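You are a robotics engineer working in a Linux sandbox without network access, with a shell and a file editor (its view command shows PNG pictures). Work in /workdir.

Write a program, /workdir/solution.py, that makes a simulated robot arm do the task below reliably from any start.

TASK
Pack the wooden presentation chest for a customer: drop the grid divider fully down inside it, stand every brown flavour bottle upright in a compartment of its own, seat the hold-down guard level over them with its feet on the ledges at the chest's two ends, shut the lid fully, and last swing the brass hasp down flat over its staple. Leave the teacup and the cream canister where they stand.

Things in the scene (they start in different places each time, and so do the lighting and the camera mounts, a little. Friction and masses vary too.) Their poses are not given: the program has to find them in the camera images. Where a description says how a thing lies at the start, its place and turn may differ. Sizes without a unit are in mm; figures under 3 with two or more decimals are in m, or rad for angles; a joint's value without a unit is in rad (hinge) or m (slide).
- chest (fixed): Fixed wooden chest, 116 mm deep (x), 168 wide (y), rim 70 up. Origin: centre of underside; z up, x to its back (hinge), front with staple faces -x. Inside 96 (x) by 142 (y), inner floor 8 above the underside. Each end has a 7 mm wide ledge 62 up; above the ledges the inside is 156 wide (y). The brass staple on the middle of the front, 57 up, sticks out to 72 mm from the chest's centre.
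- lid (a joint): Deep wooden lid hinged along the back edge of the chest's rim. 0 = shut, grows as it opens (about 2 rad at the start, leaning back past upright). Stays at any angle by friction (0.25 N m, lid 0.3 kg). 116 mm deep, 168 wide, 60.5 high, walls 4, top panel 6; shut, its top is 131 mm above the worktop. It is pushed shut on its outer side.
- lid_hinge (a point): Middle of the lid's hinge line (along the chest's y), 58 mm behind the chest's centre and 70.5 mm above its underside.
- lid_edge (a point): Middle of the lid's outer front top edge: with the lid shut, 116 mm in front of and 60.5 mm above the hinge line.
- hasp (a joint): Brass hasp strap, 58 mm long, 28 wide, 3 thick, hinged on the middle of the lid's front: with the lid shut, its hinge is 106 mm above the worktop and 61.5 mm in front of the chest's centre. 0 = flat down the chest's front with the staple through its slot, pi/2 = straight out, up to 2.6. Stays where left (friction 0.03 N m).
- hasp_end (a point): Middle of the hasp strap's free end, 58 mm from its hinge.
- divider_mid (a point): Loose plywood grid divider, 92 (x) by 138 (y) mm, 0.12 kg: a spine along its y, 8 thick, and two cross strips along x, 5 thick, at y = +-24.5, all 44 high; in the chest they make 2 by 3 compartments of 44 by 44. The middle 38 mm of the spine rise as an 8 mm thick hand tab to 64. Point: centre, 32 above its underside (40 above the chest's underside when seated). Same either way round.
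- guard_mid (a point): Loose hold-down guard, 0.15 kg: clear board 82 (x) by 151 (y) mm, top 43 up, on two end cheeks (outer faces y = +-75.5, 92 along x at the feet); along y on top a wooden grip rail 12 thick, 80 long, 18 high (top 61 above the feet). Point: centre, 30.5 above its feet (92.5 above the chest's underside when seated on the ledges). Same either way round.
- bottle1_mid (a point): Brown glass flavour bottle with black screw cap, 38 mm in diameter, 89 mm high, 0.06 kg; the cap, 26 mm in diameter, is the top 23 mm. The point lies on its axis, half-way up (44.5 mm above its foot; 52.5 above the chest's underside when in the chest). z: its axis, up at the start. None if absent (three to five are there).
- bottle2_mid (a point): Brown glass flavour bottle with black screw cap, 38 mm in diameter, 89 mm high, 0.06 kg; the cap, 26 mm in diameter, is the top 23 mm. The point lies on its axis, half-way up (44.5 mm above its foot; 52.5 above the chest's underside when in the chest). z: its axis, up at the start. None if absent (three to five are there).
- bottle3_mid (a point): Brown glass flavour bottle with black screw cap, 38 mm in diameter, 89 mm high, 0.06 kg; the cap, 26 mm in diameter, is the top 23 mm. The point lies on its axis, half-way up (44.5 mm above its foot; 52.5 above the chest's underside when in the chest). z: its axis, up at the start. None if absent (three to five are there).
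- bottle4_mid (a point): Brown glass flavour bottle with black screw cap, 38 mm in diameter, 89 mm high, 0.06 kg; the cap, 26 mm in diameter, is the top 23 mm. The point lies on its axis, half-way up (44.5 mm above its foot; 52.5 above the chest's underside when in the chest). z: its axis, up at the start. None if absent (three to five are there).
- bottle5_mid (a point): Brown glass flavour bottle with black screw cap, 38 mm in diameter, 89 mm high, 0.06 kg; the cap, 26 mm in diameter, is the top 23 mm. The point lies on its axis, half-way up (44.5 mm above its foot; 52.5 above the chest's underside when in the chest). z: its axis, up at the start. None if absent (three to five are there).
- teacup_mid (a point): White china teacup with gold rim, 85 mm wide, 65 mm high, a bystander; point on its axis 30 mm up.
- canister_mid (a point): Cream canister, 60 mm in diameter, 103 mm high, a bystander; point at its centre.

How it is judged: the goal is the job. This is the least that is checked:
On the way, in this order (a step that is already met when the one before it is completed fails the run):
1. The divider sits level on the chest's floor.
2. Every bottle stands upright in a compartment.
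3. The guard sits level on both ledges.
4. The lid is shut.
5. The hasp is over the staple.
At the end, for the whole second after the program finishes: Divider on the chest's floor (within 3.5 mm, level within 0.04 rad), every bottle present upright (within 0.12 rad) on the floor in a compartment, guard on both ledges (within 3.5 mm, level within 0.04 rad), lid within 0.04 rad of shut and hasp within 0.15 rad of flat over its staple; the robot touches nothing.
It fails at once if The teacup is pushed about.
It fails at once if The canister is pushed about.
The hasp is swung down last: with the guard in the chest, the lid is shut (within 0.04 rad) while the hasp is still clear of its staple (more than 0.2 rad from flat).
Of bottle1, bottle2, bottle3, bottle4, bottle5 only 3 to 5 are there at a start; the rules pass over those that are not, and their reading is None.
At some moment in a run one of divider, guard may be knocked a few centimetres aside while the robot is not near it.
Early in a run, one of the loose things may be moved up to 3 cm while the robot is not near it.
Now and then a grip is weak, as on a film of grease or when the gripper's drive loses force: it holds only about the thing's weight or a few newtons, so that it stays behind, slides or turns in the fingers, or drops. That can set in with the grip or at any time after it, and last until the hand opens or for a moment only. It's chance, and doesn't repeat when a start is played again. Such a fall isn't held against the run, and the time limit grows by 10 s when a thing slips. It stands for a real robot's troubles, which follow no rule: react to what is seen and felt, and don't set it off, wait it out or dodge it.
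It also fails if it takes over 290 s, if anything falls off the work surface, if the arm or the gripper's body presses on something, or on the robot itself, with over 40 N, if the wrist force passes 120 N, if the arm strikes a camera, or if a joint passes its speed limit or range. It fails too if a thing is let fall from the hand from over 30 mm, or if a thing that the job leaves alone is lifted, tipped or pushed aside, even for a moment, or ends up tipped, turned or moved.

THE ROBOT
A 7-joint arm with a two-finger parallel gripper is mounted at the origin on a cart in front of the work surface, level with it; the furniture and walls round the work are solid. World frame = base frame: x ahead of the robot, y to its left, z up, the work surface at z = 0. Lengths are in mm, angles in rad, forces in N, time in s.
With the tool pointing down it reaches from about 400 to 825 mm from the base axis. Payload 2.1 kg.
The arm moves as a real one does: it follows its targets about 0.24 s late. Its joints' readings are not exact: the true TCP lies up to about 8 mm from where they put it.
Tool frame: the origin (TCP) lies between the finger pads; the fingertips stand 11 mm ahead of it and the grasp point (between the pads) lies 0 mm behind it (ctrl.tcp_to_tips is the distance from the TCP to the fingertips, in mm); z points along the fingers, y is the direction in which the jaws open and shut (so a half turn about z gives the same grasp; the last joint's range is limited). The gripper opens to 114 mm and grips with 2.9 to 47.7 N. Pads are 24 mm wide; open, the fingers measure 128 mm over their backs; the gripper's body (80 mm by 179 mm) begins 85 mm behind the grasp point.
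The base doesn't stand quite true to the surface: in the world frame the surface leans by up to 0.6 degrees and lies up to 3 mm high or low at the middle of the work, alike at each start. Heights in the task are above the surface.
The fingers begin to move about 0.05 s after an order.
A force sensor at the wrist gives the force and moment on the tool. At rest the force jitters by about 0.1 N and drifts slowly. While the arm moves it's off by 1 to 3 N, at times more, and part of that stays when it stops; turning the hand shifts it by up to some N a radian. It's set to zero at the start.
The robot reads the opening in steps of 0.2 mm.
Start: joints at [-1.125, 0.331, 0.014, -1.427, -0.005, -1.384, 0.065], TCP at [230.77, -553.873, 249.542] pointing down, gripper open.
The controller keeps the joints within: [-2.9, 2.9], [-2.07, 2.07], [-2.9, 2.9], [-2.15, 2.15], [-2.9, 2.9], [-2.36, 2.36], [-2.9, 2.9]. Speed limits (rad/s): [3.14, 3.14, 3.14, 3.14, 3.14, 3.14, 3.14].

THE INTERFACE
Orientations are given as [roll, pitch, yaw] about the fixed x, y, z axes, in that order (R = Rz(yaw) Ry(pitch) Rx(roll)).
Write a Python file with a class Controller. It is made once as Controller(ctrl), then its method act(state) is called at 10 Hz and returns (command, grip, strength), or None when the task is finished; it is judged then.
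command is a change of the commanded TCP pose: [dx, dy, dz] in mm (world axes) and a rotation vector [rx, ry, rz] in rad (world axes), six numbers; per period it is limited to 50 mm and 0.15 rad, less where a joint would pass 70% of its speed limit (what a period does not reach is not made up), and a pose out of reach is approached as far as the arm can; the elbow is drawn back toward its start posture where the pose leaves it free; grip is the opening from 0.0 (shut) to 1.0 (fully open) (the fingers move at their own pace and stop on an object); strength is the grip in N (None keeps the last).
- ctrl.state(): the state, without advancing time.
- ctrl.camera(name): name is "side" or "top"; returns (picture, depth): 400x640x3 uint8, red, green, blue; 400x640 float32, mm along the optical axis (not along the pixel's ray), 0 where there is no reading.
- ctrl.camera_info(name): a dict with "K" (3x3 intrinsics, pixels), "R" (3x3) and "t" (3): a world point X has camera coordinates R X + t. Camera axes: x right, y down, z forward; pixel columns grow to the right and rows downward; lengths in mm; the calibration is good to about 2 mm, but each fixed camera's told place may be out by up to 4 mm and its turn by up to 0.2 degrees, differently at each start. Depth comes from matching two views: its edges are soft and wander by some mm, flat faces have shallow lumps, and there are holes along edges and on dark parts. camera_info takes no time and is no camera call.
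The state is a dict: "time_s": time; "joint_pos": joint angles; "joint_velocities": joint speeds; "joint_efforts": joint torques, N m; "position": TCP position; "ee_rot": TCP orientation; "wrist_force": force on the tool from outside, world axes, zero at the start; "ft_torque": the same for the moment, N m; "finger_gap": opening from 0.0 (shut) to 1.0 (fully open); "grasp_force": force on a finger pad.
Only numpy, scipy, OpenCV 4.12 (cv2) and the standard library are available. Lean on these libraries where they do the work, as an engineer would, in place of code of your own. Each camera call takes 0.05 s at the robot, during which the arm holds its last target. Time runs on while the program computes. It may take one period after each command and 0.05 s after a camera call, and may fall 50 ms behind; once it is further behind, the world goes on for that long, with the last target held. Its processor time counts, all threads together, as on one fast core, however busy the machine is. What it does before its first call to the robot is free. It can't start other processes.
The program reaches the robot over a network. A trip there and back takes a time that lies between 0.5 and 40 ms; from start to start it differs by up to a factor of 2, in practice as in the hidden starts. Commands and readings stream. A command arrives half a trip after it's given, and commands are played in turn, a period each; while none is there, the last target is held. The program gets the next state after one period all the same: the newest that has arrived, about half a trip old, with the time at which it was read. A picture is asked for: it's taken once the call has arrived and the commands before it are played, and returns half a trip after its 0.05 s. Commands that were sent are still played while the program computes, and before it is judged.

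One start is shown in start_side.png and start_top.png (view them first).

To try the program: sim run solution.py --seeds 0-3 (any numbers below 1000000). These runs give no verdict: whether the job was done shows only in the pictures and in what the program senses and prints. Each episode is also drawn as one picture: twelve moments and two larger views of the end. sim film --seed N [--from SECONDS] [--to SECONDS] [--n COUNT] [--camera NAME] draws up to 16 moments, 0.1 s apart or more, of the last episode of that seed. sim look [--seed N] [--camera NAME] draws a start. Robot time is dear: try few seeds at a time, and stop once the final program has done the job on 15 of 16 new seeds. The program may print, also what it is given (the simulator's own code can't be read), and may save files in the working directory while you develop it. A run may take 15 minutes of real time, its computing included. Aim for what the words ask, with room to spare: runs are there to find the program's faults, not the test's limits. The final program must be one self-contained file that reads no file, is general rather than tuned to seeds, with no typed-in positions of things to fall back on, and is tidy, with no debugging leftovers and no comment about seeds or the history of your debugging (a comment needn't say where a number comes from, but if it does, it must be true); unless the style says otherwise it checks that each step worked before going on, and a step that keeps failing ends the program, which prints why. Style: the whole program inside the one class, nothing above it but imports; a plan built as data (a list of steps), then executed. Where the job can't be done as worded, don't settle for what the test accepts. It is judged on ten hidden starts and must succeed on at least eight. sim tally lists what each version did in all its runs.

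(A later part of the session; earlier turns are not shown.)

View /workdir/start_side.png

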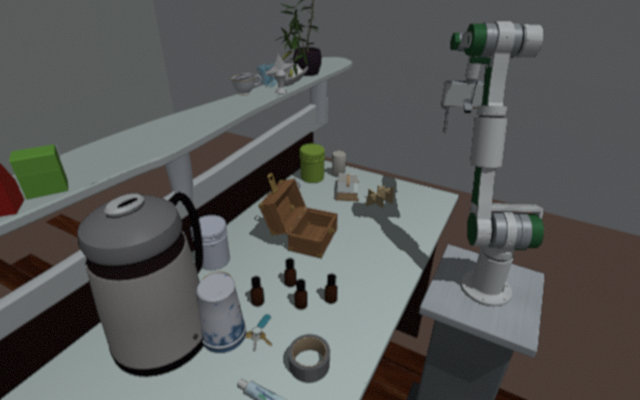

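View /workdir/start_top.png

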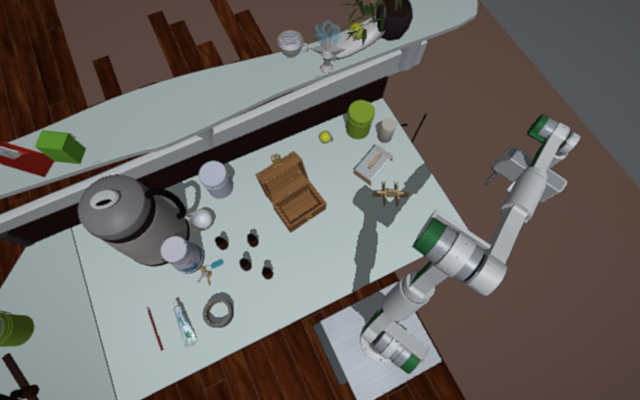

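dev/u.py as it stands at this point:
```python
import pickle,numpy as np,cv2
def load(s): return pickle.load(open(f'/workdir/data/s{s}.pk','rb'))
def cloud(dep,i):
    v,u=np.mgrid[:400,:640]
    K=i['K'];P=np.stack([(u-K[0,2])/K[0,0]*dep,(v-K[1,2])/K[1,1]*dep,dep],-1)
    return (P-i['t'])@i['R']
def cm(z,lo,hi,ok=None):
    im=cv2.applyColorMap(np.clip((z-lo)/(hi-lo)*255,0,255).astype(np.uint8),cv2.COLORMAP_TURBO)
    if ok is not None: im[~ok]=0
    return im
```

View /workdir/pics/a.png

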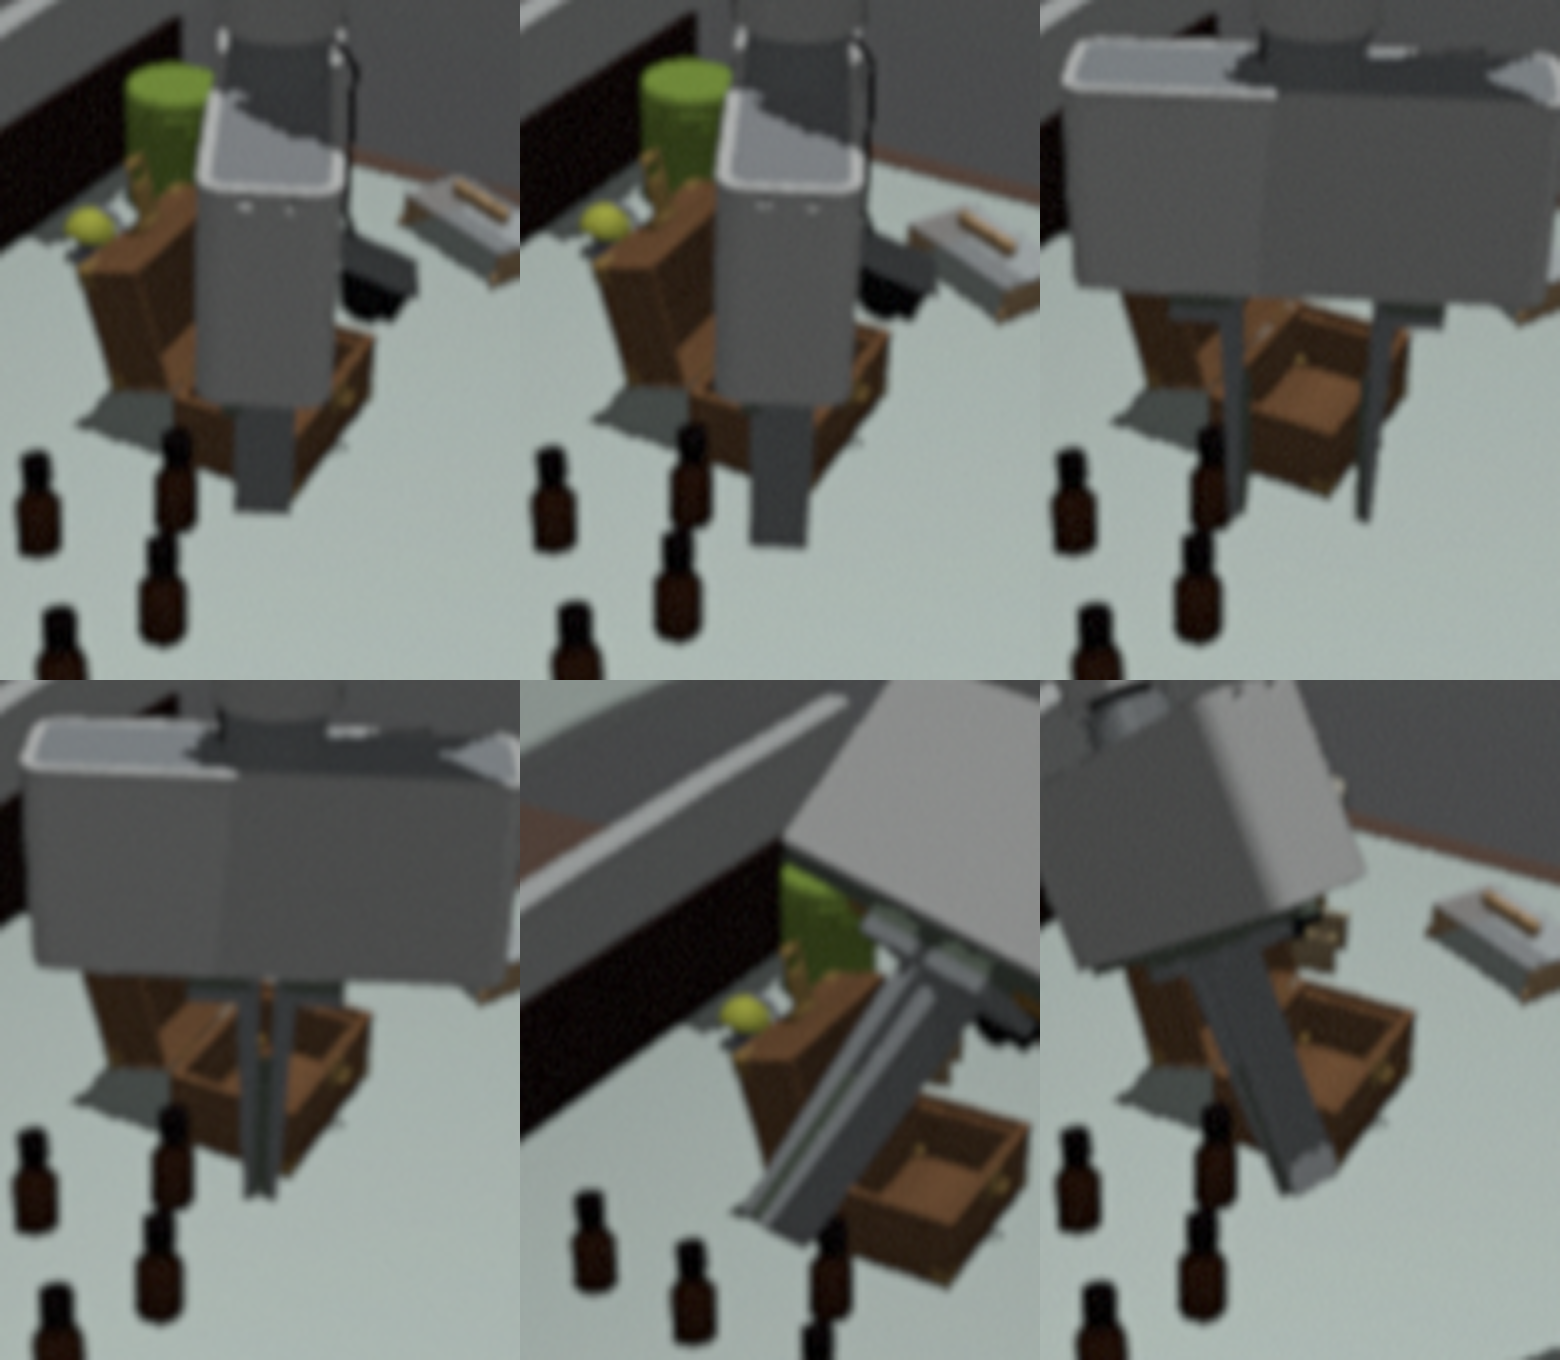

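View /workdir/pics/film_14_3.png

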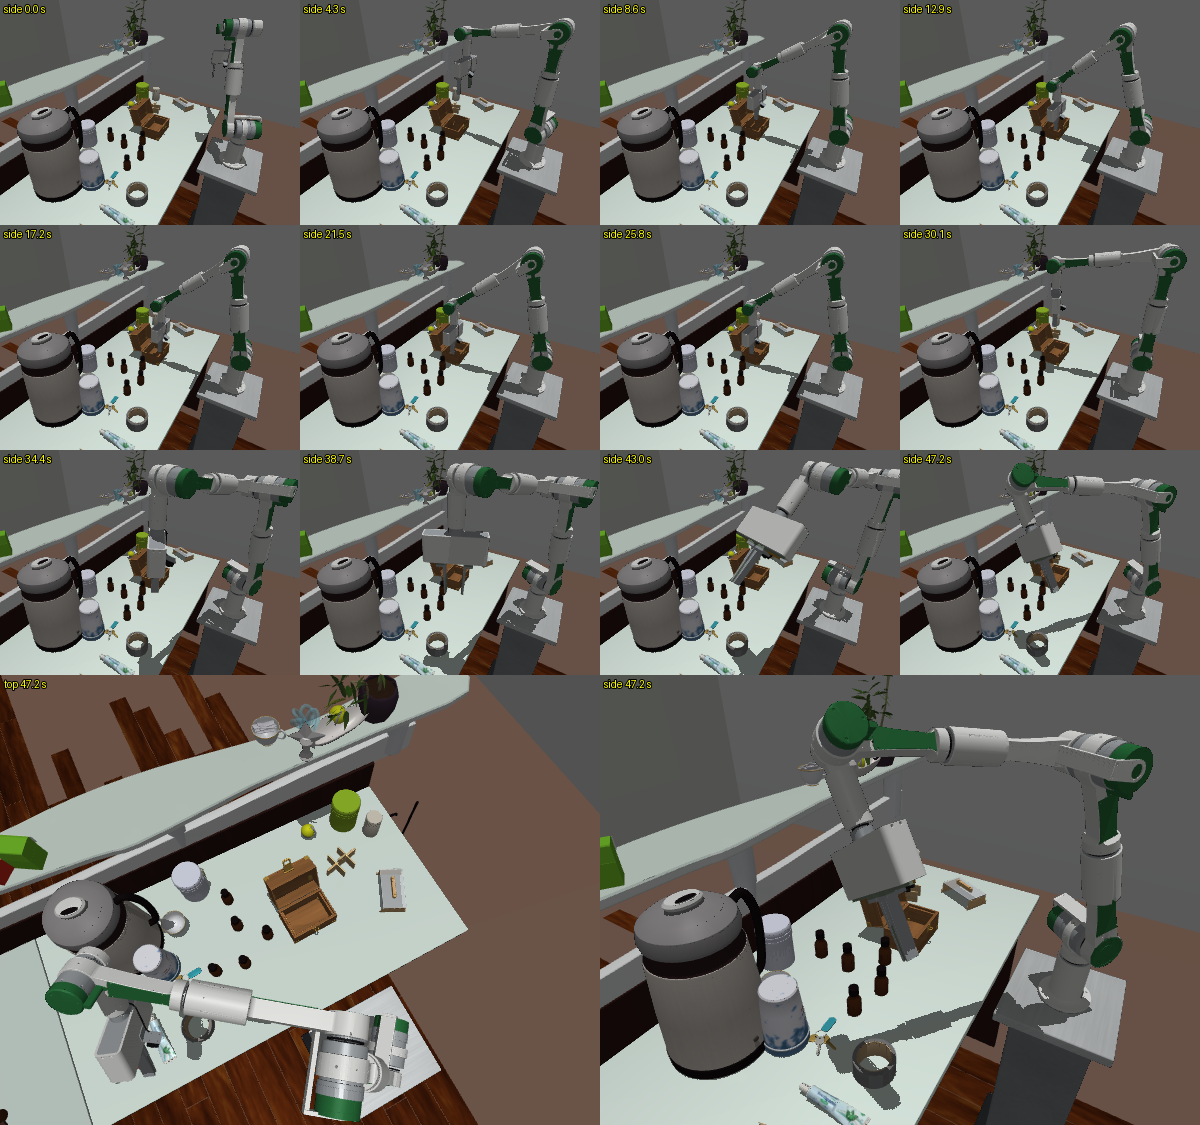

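```bash
cd /workdir; cat > dev/k.py <<'E'
import sys;sys.path.insert(0,'dev')
from u import *
from scipy.spatial.transform import Rotation as Ro
from scipy.optimize import least_squares
import itertools
np.set_printoptions(suppress=True,linewidth=200,precision=3)
L,P=pickle.load(open('data/e1.pk','rb'))
Q=np.array([l['joint_pos'] for l in L[::4]]);X=np.array([l['position'] for l in L[::4]]);RR=Ro.from_euler('xyz',[l['ee_rot'] for l in L[::4]])
def chain(sg):
    R=Ro.identity(len(Q));o=[]
    for k in range(7):
        R=R*Ro.from_euler('zy'[k%2],sg[k]*Q[:,k]);o.append(R)
    return o
best=[]
for sg in itertools.product((1,-1),repeat=7):
    E=chain(sg)[-1].inv()*RR
    best.append(((E*E.mean().inv()).magnitude().max(),sg,E.mean().as_rotvec()))
best.sort(key=lambda b:b[0]);print(best[:2])
o=chain(best[0][1])
A=np.concatenate([np.tile([[0],[0],[1.]],(len(Q),1,1))]+[o[k].as_matrix() for k in (1,3,5)],2).reshape(-1,10)
x,res,*_=np.linalg.lstsq(A,X.ravel());print(x,np.abs(A@x-X.ravel()).max())
E
python3 dev/k.py
cat > dev/p1.py <<'E'
import sys,time;sys.path.insert(0,'dev')
from u import *
from scipy.spatial.transform import Rotation as Ro
from scipy.optimize import least_squares
np.set_printoptions(suppress=True,linewidth=200,precision=3)
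def B(*r): return np.array(r,float).reshape(-1,3,2)
CH=B(-58,58,-84,84,0,8, -58,-48,-84,84,0,70, 48,58,-84,84,0,70, -58,58,71,84,0,62,-58,58,-84,-71,0,62,-58,58,78,84,0,70,-58,58,-84,-78,0,70)
LID=B(-116,0,-84,84,54.5,60.5, -116,-112,-84,84,0,60.5,-4,0,-84,84,0,60.5,-116,0,80,84,0,60.5,-116,0,-84,-80,0,60.5)
def cam(d,n):
    D=np.array([x[1] for x in d[n]]);Dm=D.sum(0)/np.maximum((D>0).sum(0),1)
    P=cloud(Dm,d[n+'_info']);i=d[n+'_info']
    m=(Dm>0)&(P[...,0]>250)&(P[...,0]<750)&(abs(P[...,1])<450)&(abs(P[...,2])<20);p=P[m][::5]
    A=np.c_[p[:,:2]-[500,0],np.ones(len(p))]
    c=least_squares(lambda c:A@c-p[:,2],np.zeros(3),loss='cauchy',f_scale=2).x
    Rl=Ro.from_rotvec([-c[1],c[0],0]).as_matrix()
    o=Rl@(-i['R'].T@i['t']-[500,0,c[2]])+[500,0,0]
    v,u=np.mgrid[:400,:640];K=i['K']
    rays=np.stack([(u-K[0,2])/K[0,0],(v-K[1,2])/K[1,1],np.ones(u.shape)],-1)@i['R']@Rl.T
    return dict(o=o,rays=rays.astype(np.float32),D=Dm,K=K,R=i['R']@Rl.T,pl=c)
def cast(o,r,parts):
    t=(-o[2]/r[...,2]).astype(np.float32)
    for bx,R,p in parts:
        lo=R.T@(o-p);inv=1/(r@R.astype(np.float32)).transpose(2,0,1)
        for b in bx:
            b=(b-lo[:,None]).astype(np.float32)
            a0=inv*b[:,0,None,None];a1=inv*b[:,1,None,None]
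            n=np.minimum(a0,a1).max(0);f=np.maximum(a0,a1).min(0)
            t=np.where((n<f)&(n<t),n,t)
    return t
def chest(x):
    R=Ro.from_euler('z',x[2]/100).as_matrix();p=np.array([x[0],x[1],0])
    return [(CH,R,p),(LID,R@Ro.from_euler('y',x[3]/100).as_matrix(),p+R@[58,0,70.5])]
if __name__=='__main__':
  d=load(3);ims=[]
  for n in ('top','side'):
    c=cam(d,n);print(c['pl'])
    q=c['K']@c['R']@(np.array([540,-20,80])-c['o']);u,v=(q[:2]/q[2]).astype(int)
    sl=np.s_[v-50:v+50,u-50:u+50];r=cv2.resize(c['rays'][sl],None,fx=2,fy=2);D=c['D'][sl]
    for sg in (.6,1,1.3,1.6,2):
        def f(x):
            t=cv2.GaussianBlur(cv2.resize(cast(c['o'],r,chest(x)),(100,100),interpolation=cv2.INTER_AREA),(0,0),sg)
            return ((t-D)*(D>0)).ravel()
        jac=lambda x:np.array([(f(x+e)-f(x-e))/2 for e in np.eye(4)]).T
        t0=time.time();s=least_squares(f,[490,-20,5,200],jac,loss='cauchy',f_scale=5,max_nfev=12);print(n,sg,s.x,s.cost,time.time()-t0)
        ims.append(cv2.resize(cm(s.fun.reshape(100,100),-30,30),None,fx=3,fy=3,interpolation=0))
  cv2.imwrite('pics/a.png',np.vstack([np.hstack(ims[:5]),np.hstack(ims[5:])]))
E
python3 dev/p1.py
```

View /workdir/pics/a.png

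```text
[(np.float64(1.0041300189325483e-15), (1, 1, 1, -1, 1, -1, 1), array([0.   , 0.   , 3.142])), (np.float64(0.45191165762856095), (1, 1, -1, -1, 1, -1, 1), array([-0.006, -0.001,  3.082]))]
[213.64   0.    66.44 475.03  -0.   -67.32 451.52  -0.   -36.06 329.17] 1.5916157281026244e-12
[ 0.007 -0.003 -4.272]
top 0.6 [491.542 -21.9     3.527 187.405] 75950.59129987824 3.4372622966766357
top 1 [491.601 -21.883   3.302 187.203] 70451.32231490206 2.8807871341705322
top 1.3 [491.56  -22.064   3.627 186.393] 71682.15649364026 2.988842725753784
top 1.6 [492.048 -21.914   3.507 185.654] 78808.98427252029 2.6580543518066406
top 2 [492.289 -22.258   4.342 185.413] 92026.82976696567 2.6458756923675537
[ 0.008 -0.004  3.005]
side 0.6 [490.091 -21.376   2.885 186.257] 224966.63723232495 3.673830509185791
side 1 [490.253 -21.477   2.791 185.895] 219367.36439953084 2.9591264724731445
side 1.3 [490.504 -21.415   2.89  185.5  ] 219352.66441459698 3.3570656776428223
side 1.6 [490.786 -21.352   2.687 184.177] 224785.42197306355 3.271555185317993
side 2 [491.069 -21.241   3.353 183.274] 236293.45576426073 3.6964588165283203
```

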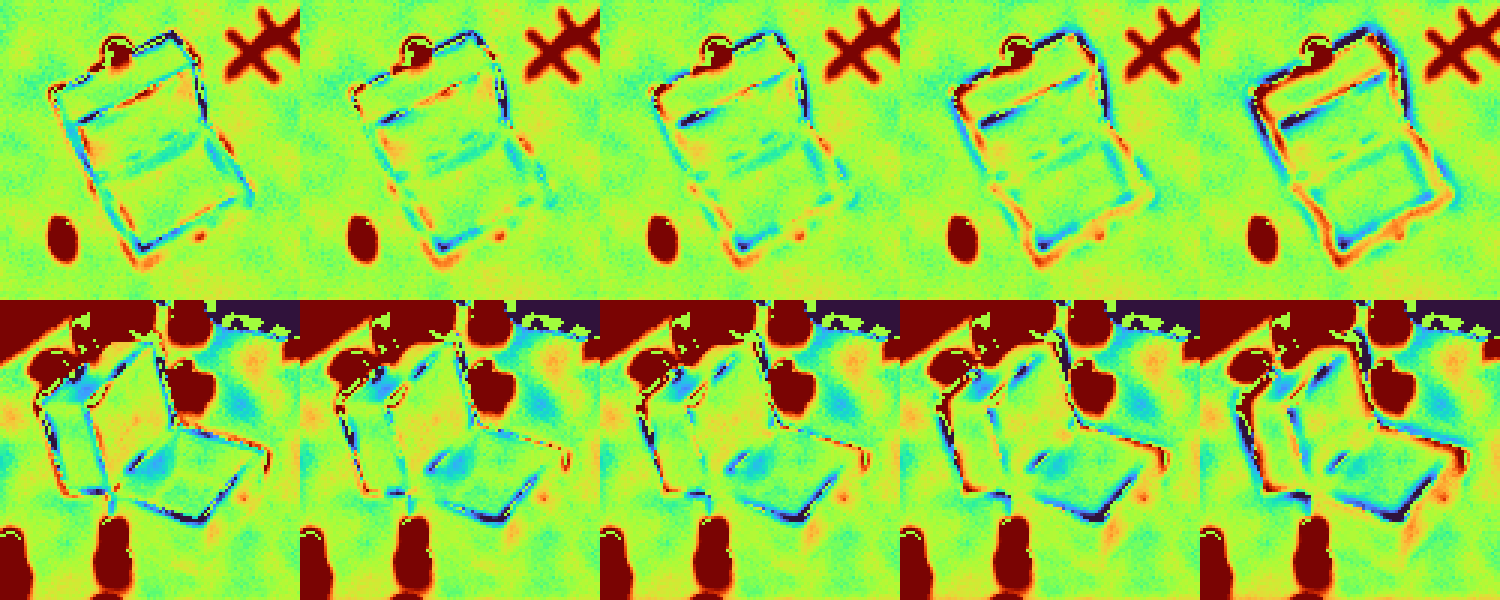

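```bash
cd /workdir; cat > dev/vis.py <<'E'
from types import SimpleNamespace

import cv2
import numpy as np
from scipy.optimize import least_squares
from scipy.spatial.transform import Rotation


class Controller:
    # Shapes: boxes are (x0, x1, y0, y1, z0, z1), upright cylinders (radius, z0, z1).
    CHEST = [(-58, 58, -84, 84, 0, 8), (-58, -48, -84, 84, 0, 70), (48, 58, -84, 84, 0, 70),
             (-58, 58, 71, 84, 0, 62), (-58, 58, -84, -71, 0, 62),
             (-58, 58, 78, 84, 0, 70), (-58, 58, -84, -78, 0, 70)]
    LID = [(-116, 0, -84, 84, 54.5, 60.5), (-116, -112, -84, 84, 0, 60.5), (-4, 0, -84, 84, 0, 60.5),
           (-116, 0, 80, 84, 0, 60.5), (-116, 0, -84, -80, 0, 60.5)]
    HASP = [(-1.5, 1.5, -14, 14, -58, 0)]
    DIVIDER = [(-4, 4, -69, 69, 0, 44), (-46, 46, 22, 27, 0, 44), (-46, 46, -27, -22, 0, 44),
               (-4, 4, -19, 19, 44, 64)]
    GUARD = [(-41, 41, -75.5, 75.5, 39, 43), (-44, 44, 70, 75.5, 0, 40), (-44, 44, -75.5, -70, 0, 40),
             (-6, 6, -40, 40, 43, 61)]
    BOTTLE = [(19, 0, 58), (16, 58, 66), (13, 66, 89)]
    LID_HINGE = np.array([58, 0, 70.5])
    HASP_HINGE = np.array([-119.5, 0, 35.5])

    MAP_CORNER = np.array([200.0, -560.0])
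    MAP_SHAPE = (160, 300)
    MAP_CELL = 4.0

    def __init__(self, ctrl):
        self.ctrl = ctrl
        self.cameras = {}
        self.views = {}

    # ------------------------------------------------------------------ geometry

    @staticmethod
    def pose(position=(0, 0, 0), turn=(0, 0, 0)):
        """4x4 transform from a position and a rotation vector."""
        frame = np.eye(4)
        frame[:3, :3] = cv2.Rodrigues(np.array(turn, float))[0]
        frame[:3, 3] = position
        return frame

    @staticmethod
    def apply(frame, points):
        return np.asarray(points, float) @ frame[:3, :3].T + frame[:3, 3]

    @staticmethod
    def yaw_of(frame):
        return np.arctan2(frame[1, 0], frame[0, 0])

    def flat(self, x, y, yaw, z=0.0):
        return self.pose((x, y, z), (0, 0, yaw))

    def lid_frame(self, chest, angle):
        return chest @ self.pose(self.LID_HINGE, (0, angle, 0))

    def chest_solids(self, chest, lid_angle):
        return [(self.CHEST, chest), (self.LID, self.lid_frame(chest, lid_angle))]

    # -------------------------------------------------------------------- vision

    def read_camera(self, name, frames):
        shots = [self.ctrl.camera(name) for _ in range(frames)]
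        depths = np.array([depth for _, depth in shots])
        return shots[-1][0], depths.sum(0) / np.maximum((depths > 0).sum(0, dtype=np.float32), 1)

    def level_camera(self, name, depth):
        """Place a camera relative to the work surface, as its own depth picture shows it."""
        info = self.ctrl.camera_info(name)
        told = np.eye(4)
        told[:3, :3], told[:3, 3] = info["R"].T, -info["R"].T @ info["t"]
        v, u = np.indices(depth.shape)
        rays = np.dstack([u, v, np.ones_like(u)]) @ np.linalg.inv(info["K"]).T
        points = self.apply(told, (rays * depth[..., None])[::3, ::3].reshape(-1, 3))
        middle = np.array([500.0, 0, 0])
        points = points[(np.abs(points - middle) < (260, 450, 20)).all(1)] - middle
        basis = np.c_[points[:, :2], np.ones(len(points))]
        dx, dy, dz = least_squares(lambda c: basis @ c - points[:, 2], np.zeros(3), lambda c: basis,
                                   loss="cauchy", f_scale=2).x
        surface = self.pose(middle + (0, 0, dz), (dy, -dx, 0)) @ self.pose(-middle)
        self.cameras[name] = SimpleNamespace(K=info["K"], rays=rays.astype(np.float32),
                                             frame=np.linalg.inv(surface) @ told)
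        return surface

    def look(self, frames=3):
        for name in ("top", "side"):
            picture, depth = self.read_camera(name, frames)
            if name not in self.cameras:
                self.level_camera(name, depth)
            camera = self.cameras[name]
            origin = camera.frame[:3, 3].astype(np.float32)
            rays = cv2.transform(camera.rays, camera.frame[:3, :3])
            points = origin + rays * depth[..., None]
            height = points[..., 2]
            overhead = cv2.dilate(((height > 240) & (depth > 0)).astype(np.uint8), np.ones((7, 7))) > 0
            grey = cv2.cvtColor(picture, cv2.COLOR_RGB2GRAY)
            black = np.percentile(grey[::2, ::2], 0.5)
            table = np.percentile(grey[(np.abs(height) < 6) & (depth > 0)], 60)
            self.views[name] = SimpleNamespace(
                K=camera.K, frame=camera.frame, origin=origin, rays=rays, depth=depth, points=points,
                valid=(depth > 0) & ~overhead & (height > -25), shade=(grey - black) / (table - black))

    def cast(self, origin, rays, solids, depth):
        """Shorten `depth` to where the rays (3 x n) first meet the solids."""
        for shapes, frame in solids:
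            start = (frame[:3, :3].T @ (origin - frame[:3, 3])).astype(np.float32)
            way = frame[:3, :3].T.astype(np.float32) @ rays
            inverse = 1 / np.where(way == 0, np.float32(1e-9), way)
            for shape in shapes:
                if len(shape) == 6:
                    faces = np.float32(shape).reshape(3, 2) - start[:, None]
                    a, b = inverse * faces[:, :1], inverse * faces[:, 1:]
                    near, far = np.minimum(a, b).max(0), np.maximum(a, b).min(0)
                else:
                    a, b = inverse[2] * (shape[1] - start[2]), inverse[2] * (shape[2] - start[2])
                    square = way[0] ** 2 + way[1] ** 2 + 1e-12
                    mid = -(start[0] * way[0] + start[1] * way[1]) / square
                    miss = (start[0] * way[1] - start[1] * way[0]) ** 2 / square
                    half = np.sqrt(np.maximum(shape[0] ** 2 - miss, 0) / square)
                    near = np.maximum(np.minimum(a, b), mid - half)
                    far = np.minimum(np.maximum(a, b), mid + half)
                depth = np.where((near < far) & (near < depth), near, depth)
        return depth

    def window(self, view, centre, radius, known):
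        """The pixels round a place, with the depth that the surface and the known solids give."""
        spot = view.K @ self.apply(np.linalg.inv(view.frame), centre)
        (u, v), r = (spot[:2] / spot[2]).astype(int), int(radius * view.K[0, 0] / spot[2]) + 4
        u, v = np.clip((u, v), r, np.array(view.depth.shape[::-1]) - r)
        area = np.s_[v - r:v + r, u - r:u + r]
        fine = 4 * r if r < 36 else 2 * r
        rays = np.ascontiguousarray(cv2.resize(view.rays[area], (fine, fine)).reshape(-1, 3).T)
        behind = self.cast(view.origin, rays, known, -view.origin[2] / np.minimum(rays[2], -0.05))

        def draw(solids):
            sharp = self.cast(view.origin, rays, solids, behind).reshape(fine, fine)
            return cv2.GaussianBlur(cv2.resize(sharp, (2 * r, 2 * r), interpolation=cv2.INTER_AREA), (0, 0), 1.1)

        return SimpleNamespace(draw=draw, depth=view.depth[area], valid=view.valid[area],
                               shade=view.shade[area], points=view.points[area])

    def fit(self, model, start, steps, centre, radius, known=(), names=("top", "side"), rounds=8):
        """Adjust a model's parameters until its drawn depth matches the cameras'."""
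        windows = [self.window(self.views[name], centre, radius, known) for name in names]
        start, steps = np.array(start, float), np.array(steps, float)

        def residual(x):
            solids = model(start + x * steps)
            return np.concatenate([(w.draw(solids) - w.depth)[w.valid] for w in windows] + [0.01 * x])

        def jacobian(x):
            return np.array([residual(x + e) - residual(x - e) for e in 0.5 * np.eye(len(x))]).T

        best = start
        if rounds:
            best = start + steps * least_squares(residual, np.zeros(len(start)), jacobian, loss="soft_l1",
                                                 f_scale=4, max_nfev=rounds, xtol=0.02, ftol=1e-4).x
        error, shade, expected = [], [], 0
        for w in windows:
            drawn = w.draw(model(best))
            rise = w.draw([]) - drawn
            zone = cv2.dilate((rise > 5).astype(np.uint8), np.ones((3, 3))) > 0
            expected += zone.sum()
            error.append(np.minimum(np.abs(drawn - w.depth), 25)[zone & w.valid])
            shade.append(w.shade[(rise > 0.6 * rise.max()) & w.valid])
        error, shade = np.concatenate(error), np.concatenate(shade)
        seen = len(error) > 0.25 * expected and len(shade) > 0
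        return SimpleNamespace(x=best, misfit=error.mean() if seen else np.inf,
                               shade=np.median(shade) if seen else 1.0)

    def height_map(self, points):
        """Highest point in each cell of the work area; -inf where there is none."""
        cells = np.round((points[:, :2] - self.MAP_CORNER) / self.MAP_CELL).astype(int)
        inside = ((cells >= 0) & (cells < self.MAP_SHAPE)).all(1)
        heights = np.full(self.MAP_SHAPE, -np.inf, np.float32)
        np.maximum.at(heights, tuple(cells[inside].T), points[inside, 2])
        return heights

    def search(self, solids, radius, top, yaws, count):
        """Likeliest (x, y, yaw) of a thing on the surface, by template matching on the height map."""
        view = self.views["top"]
        heights = self.height_map(view.points[view.valid])
        seen = np.isfinite(heights).astype(np.float32)
        heights = np.clip(heights, 0, top + 25)
        n = int(radius / self.MAP_CELL)
        grid = (np.indices((2 * n + 1,) * 2).reshape(2, -1) - n) * self.MAP_CELL
        rays = np.float32(np.r_[grid, np.full((1, grid.shape[1]), -1e4)] / 1e4)
        plan = 1e4 - self.cast(np.array([0, 0, 1e4]), rays, solids, np.full(grid.shape[1], 1e4, np.float32))
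        plan = plan.reshape(2 * n + 1, -1)
        outline = np.zeros(plan.shape, np.uint8)
        cv2.fillConvexPoly(outline, cv2.convexHull(cv2.findNonZero(np.uint8(plan > 1))), 1)
        outline = np.float32(cv2.dilate(outline, np.ones((7, 7))))
        plan = cv2.GaussianBlur(plan, (0, 0), 1.0)
        costs = []
        for yaw in yaws:
            turn = cv2.getRotationMatrix2D((n, n), np.degrees(yaw), 1)
            template, mask = (cv2.warpAffine(image, turn, plan.shape) for image in (plan, outline))
            sums = [cv2.filter2D(image, -1, kernel, borderType=cv2.BORDER_CONSTANT) for image, kernel in
                    ((heights ** 2, mask), (heights, mask * template), (seen, mask * template ** 2))]
            costs.append(sums[0] - 2 * sums[1] + sums[2])
        costs = np.array(costs)
        lowest, found = costs.min(0), []
        for _ in range(count):
            i, j = np.unravel_index(lowest.argmin(), lowest.shape)
            found.append((*(self.MAP_CORNER + self.MAP_CELL * np.array([i, j])), yaws[costs[:, i, j].argmin()]))
            cv2.circle(lowest, (int(j), int(i)), 10, np.inf, -1)
        return found

    def find_chest(self):
        (guess,) = self.search(self.chest_solids(np.eye(4), 1.95), 200, 180, np.arange(-0.9, 0.91, 0.1), 1)
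        centre = self.apply(self.flat(*guess), (50, 0, 80))
        return [self.fit(lambda x: self.chest_solids(self.flat(*x[:3]), x[3]), (*guess, 1.95),
                         (3, 3, 0.03, 0.03), centre, 160, names=(name,), rounds=10) for name in ("top", "side")]

    def find_part(self, shapes, known):
        fits = [self.fit(lambda x: [(shapes, self.flat(*x))], guess, (3, 3, 0.05), (*guess[:2], 30), 100, known)
                for guess in self.search([(shapes, np.eye(4))], 104, 64, np.arange(0, np.pi, np.pi / 18), 3)]
        return fits
E
cat > dev/t1.py <<'E'
import sys,time;sys.path.insert(0,'dev')
from u import *
from vis import Controller
cv2.setNumThreads(1)
np.set_printoptions(suppress=True,linewidth=200,precision=2)
class M:
    def __init__(s,d): s.d=d;s.k=0
    def camera(s,n): s.k+=1;return s.d[n][s.k%6]
    def camera_info(s,n): return s.d[n+'_info']
if __name__=='__main__':
  for s in range(12):
    c=Controller(M(load(s)));t0=time.process_time();c.look();t1=time.process_time()
    a,b=c.find_chest();t2=time.process_time()
    print(s,a.x,round(a.misfit,1),b.x-a.x,round(b.misfit,1),'%.2f %.2f'%(t1-t0,t2-t1))
    c.cameras['side'].frame=c.flat(*a.x[:2],0)@np.linalg.inv(c.flat(*b.x[:2],0))@c.cameras['side'].frame;c.look()
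    kn=c.chest_solids(c.flat(*a.x[:3]),a.x[3])
    for sh in (c.DIVIDER,c.GUARD):
        t0=time.process_time();print('    ',[(f.x.round(2).tolist(),round(float(f.misfit),1)) for f in c.find_part(sh,kn)],round(time.process_time()-t0,2))
    lid=c.lid_frame(c.flat(*a.x[:3]),a.x[3])
    print('    hasp',np.array([c.fit(lambda x:[(c.HASP,lid@c.pose(c.HASP_HINGE,(0,x[0],0)))],[h],[1],c.apply(lid,c.HASP_HINGE),70,kn,rounds=0).misfit for h in np.arange(.2,2.7,.2)]))
E
OMP_NUM_THREADS=1 OPENBLAS_NUM_THREADS=1 python3 dev/t1.py
```

```text
0 [524.23 605.69  -0.47   1.48] 17.3 [201.85  -4.84   0.53   0.61] 23.1 0.05 0.30
     [([273.42, -383.14, 2.63], 17.5), ([824.4, -562.2, 1.58], 25.0), ([740.15, 640.23, 0.62], 24.6)] 0.25
     [([297.11, -567.27, 1.31], inf), ([270.54, -578.18, 0.56], inf), ([760.06, 656.17, 1.02], 23.2)] 0.24
    hasp [20.12 19.33 18.17 17.48 17.53   inf   inf   inf   inf   inf   inf   inf   inf]
1 [606.43 541.13  -0.64   1.75] 23.4 [90.94 55.49  0.66  0.35] 23.2 0.04 0.30
     [([602.32, -515.15, 1.41], 19.7), ([532.68, -628.94, 1.63], inf), ([753.57, -551.47, 1.47], 24.8)] 0.27
     [([668.9, -517.43, 1.42], 22.3), ([576.55, -531.35, 2.06], inf), ([602.02, -505.44, 2.58], inf)] 0.25
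    hasp [inf inf inf inf inf inf inf inf inf inf inf inf inf]
2 [660.16 573.6   -0.01   2.08] 23.7 [46.68 29.43  0.02 -0.03] 23.5 0.03 0.31
     [([231.89, -375.41, 1.78], 17.6), ([658.99, 577.16, 1.8], 25.0), ([246.26, -560.42, 1.35], inf)] 0.28
     [([213.36, -592.17, 2.31], inf), ([207.31, -563.79, -0.72], inf), ([660.96, 588.18, 0.03], 22.7)] 0.28
    hasp [inf inf inf inf inf inf inf inf inf inf inf inf inf]
3 [687.7  601.33   0.47   1.95] inf [92.53  2.4  -0.09 -0.07] 21.8 0.03 0.30
     [([227.1, -375.0, 1.19], 18.8), ([300.37, -422.81, 1.94], 17.5), ([281.19, -439.88, 2.01], 16.0)] 0.28
     [([271.22, -441.15, 2.38], 15.2), ([336.68, -418.11, 1.36], 16.5), ([668.48, 577.94, -0.39], 25.0)] 0.27
    hasp [13.93 19.26 21.68 19.9  19.65 19.78 20.21 21.04 21.7  22.31 22.98 23.29 23.53]
4 [675.69 583.96   0.39   1.95] inf [66.75  6.66 -0.15  0.21] 22.5 0.04 0.30
     [([679.84, 583.46, -0.05], 25.0), ([669.05, 580.41, 0.52], 25.0), ([201.33, -592.62, -0.0], inf)] 0.24
     [([227.37, -647.88, 2.13], inf), ([658.54, 600.13, 3.25], 24.2), ([672.29, 626.12, -1.73], 24.5)] 0.27
    hasp [20.57 20.89 20.74 21.23 21.06 19.63 18.48 17.42 16.63 16.59 17.43 19.59 20.73]
5 [819.6  677.63   0.63   1.81] inf [ 4.77 -5.3  -0.41 -0.42] 17.7 0.03 0.30
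     [([692.75, 581.27, 2.07], 25.0), ([805.94, -512.52, 1.84], 21.8), ([665.09, 638.74, 1.83], 24.1)] 0.26
     [([221.33, -527.86, 1.15], inf), ([167.54, -535.82, 1.19], inf), ([906.6, -507.04, 0.99], 23.6)] 0.28
    hasp [12.92 13.32 17.41 19.38   inf   inf   inf   inf   inf   inf   inf   inf 21.51]
6 [603.31 510.42   0.61   0.8 ] 17.6 [126.19  94.93  -0.44   1.68] 22.0 0.03 0.32
     [([208.07, -412.37, 1.86], 14.6), ([193.28, -418.01, 1.29], 13.2), ([646.46, 489.1, 2.18], 24.4)] 0.31
     [([222.43, -416.51, 1.48], 13.4), ([170.98, -415.66, 1.68], 4.8), ([792.92, 594.42, 0.45], 19.6)] 0.28
    hasp [18.14 16.24 15.29 16.15 17.21 18.09 17.68 14.99 12.26 10.59  9.37   inf   inf]
7 [680.09 596.82   0.61   1.95] inf [47.92 15.88 -0.49  0.49] 21.5 0.03 0.30
     [([759.37, -527.96, 1.68], 23.7), ([249.85, -593.41, 2.7], inf), ([256.13, -606.0, 2.86], inf)] 0.28
     [([217.94, -615.49, 2.57], inf), ([199.64, -600.88, 1.59], inf), ([199.95, -614.87, 0.1], inf)] 0.27
    hasp [24.57 21.78 22.63 23.16 23.64 23.76 23.66 23.57 23.09 22.4  21.85 21.42 21.29]
8 [676.35 579.58   0.74   1.95] inf [120.47  22.89  -0.34  -0.27] 22.2 0.03 0.28
     [([674.89, 572.35, 0.35], 24.8), ([671.93, 575.9, 0.45], 24.8), ([194.39, -396.86, 0.42], 19.2)] 0.25
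     [([208.34, -380.68, -0.12], 12.1), ([669.29, 583.73, 2.25], 24.9), ([170.44, -460.71, 2.79], inf)] 0.27
    hasp [14.33 12.53 19.03 17.51 17.81 18.14 18.49 19.17 19.84 20.62 21.56 22.04 22.95]
9 [735.54 616.61   0.6    2.03] inf [86.   18.46 -0.18 -0.5 ] 20.5 0.04 0.29
     [([238.54, -342.3, 2.11], 15.8), ([631.92, 582.33, 3.55], 24.4), ([655.02, 544.2, 0.34], 25.0)] 0.26
     [([632.6, 603.57, 0.19], 22.2), ([214.52, -502.02, 1.9], inf), ([250.05, -330.34, 2.1], 5.9)] 0.28
    hasp [22.33 24.32   inf   inf   inf   inf   inf   inf   inf 24.12 24.35 24.57 24.63]
10 [689.73 582.49   0.8    1.93] inf [119.89  16.94  -0.24  -0.23] 22.5 0.03 0.31
     [([225.97, -654.96, 1.32], inf), ([205.99, -328.31, 0.34], 16.1), ([695.95, 579.16, 1.47], 25.0)] 0.27
     [([184.6, -570.62, 1.63], inf), ([214.6, -306.3, 1.9], 9.2), ([671.14, 580.97, 2.32], 25.0)] 0.25
    hasp [14.88 14.69 19.63   inf 20.06 19.92 20.46 21.36 21.92 22.21 22.67 23.33 23.84]
11 [673.23 589.1    0.71   1.91] inf [85.17  7.31 -0.11  0.27] 22.7 0.03 0.31
     [([259.24, -398.58, 1.76], 13.8), ([274.57, -422.35, 2.42], 13.1), ([813.05, 612.08, 2.26], inf)] 0.24
     [([252.88, -428.45, 2.05], inf), ([253.84, -459.12, 2.93], inf), ([302.94, -437.4, 0.85], 13.2)] 0.27
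    hasp [21.44 19.92 18.75 21.02 22.23 22.42 22.07 21.43 20.42 19.38 18.74 19.53 19.98]
```

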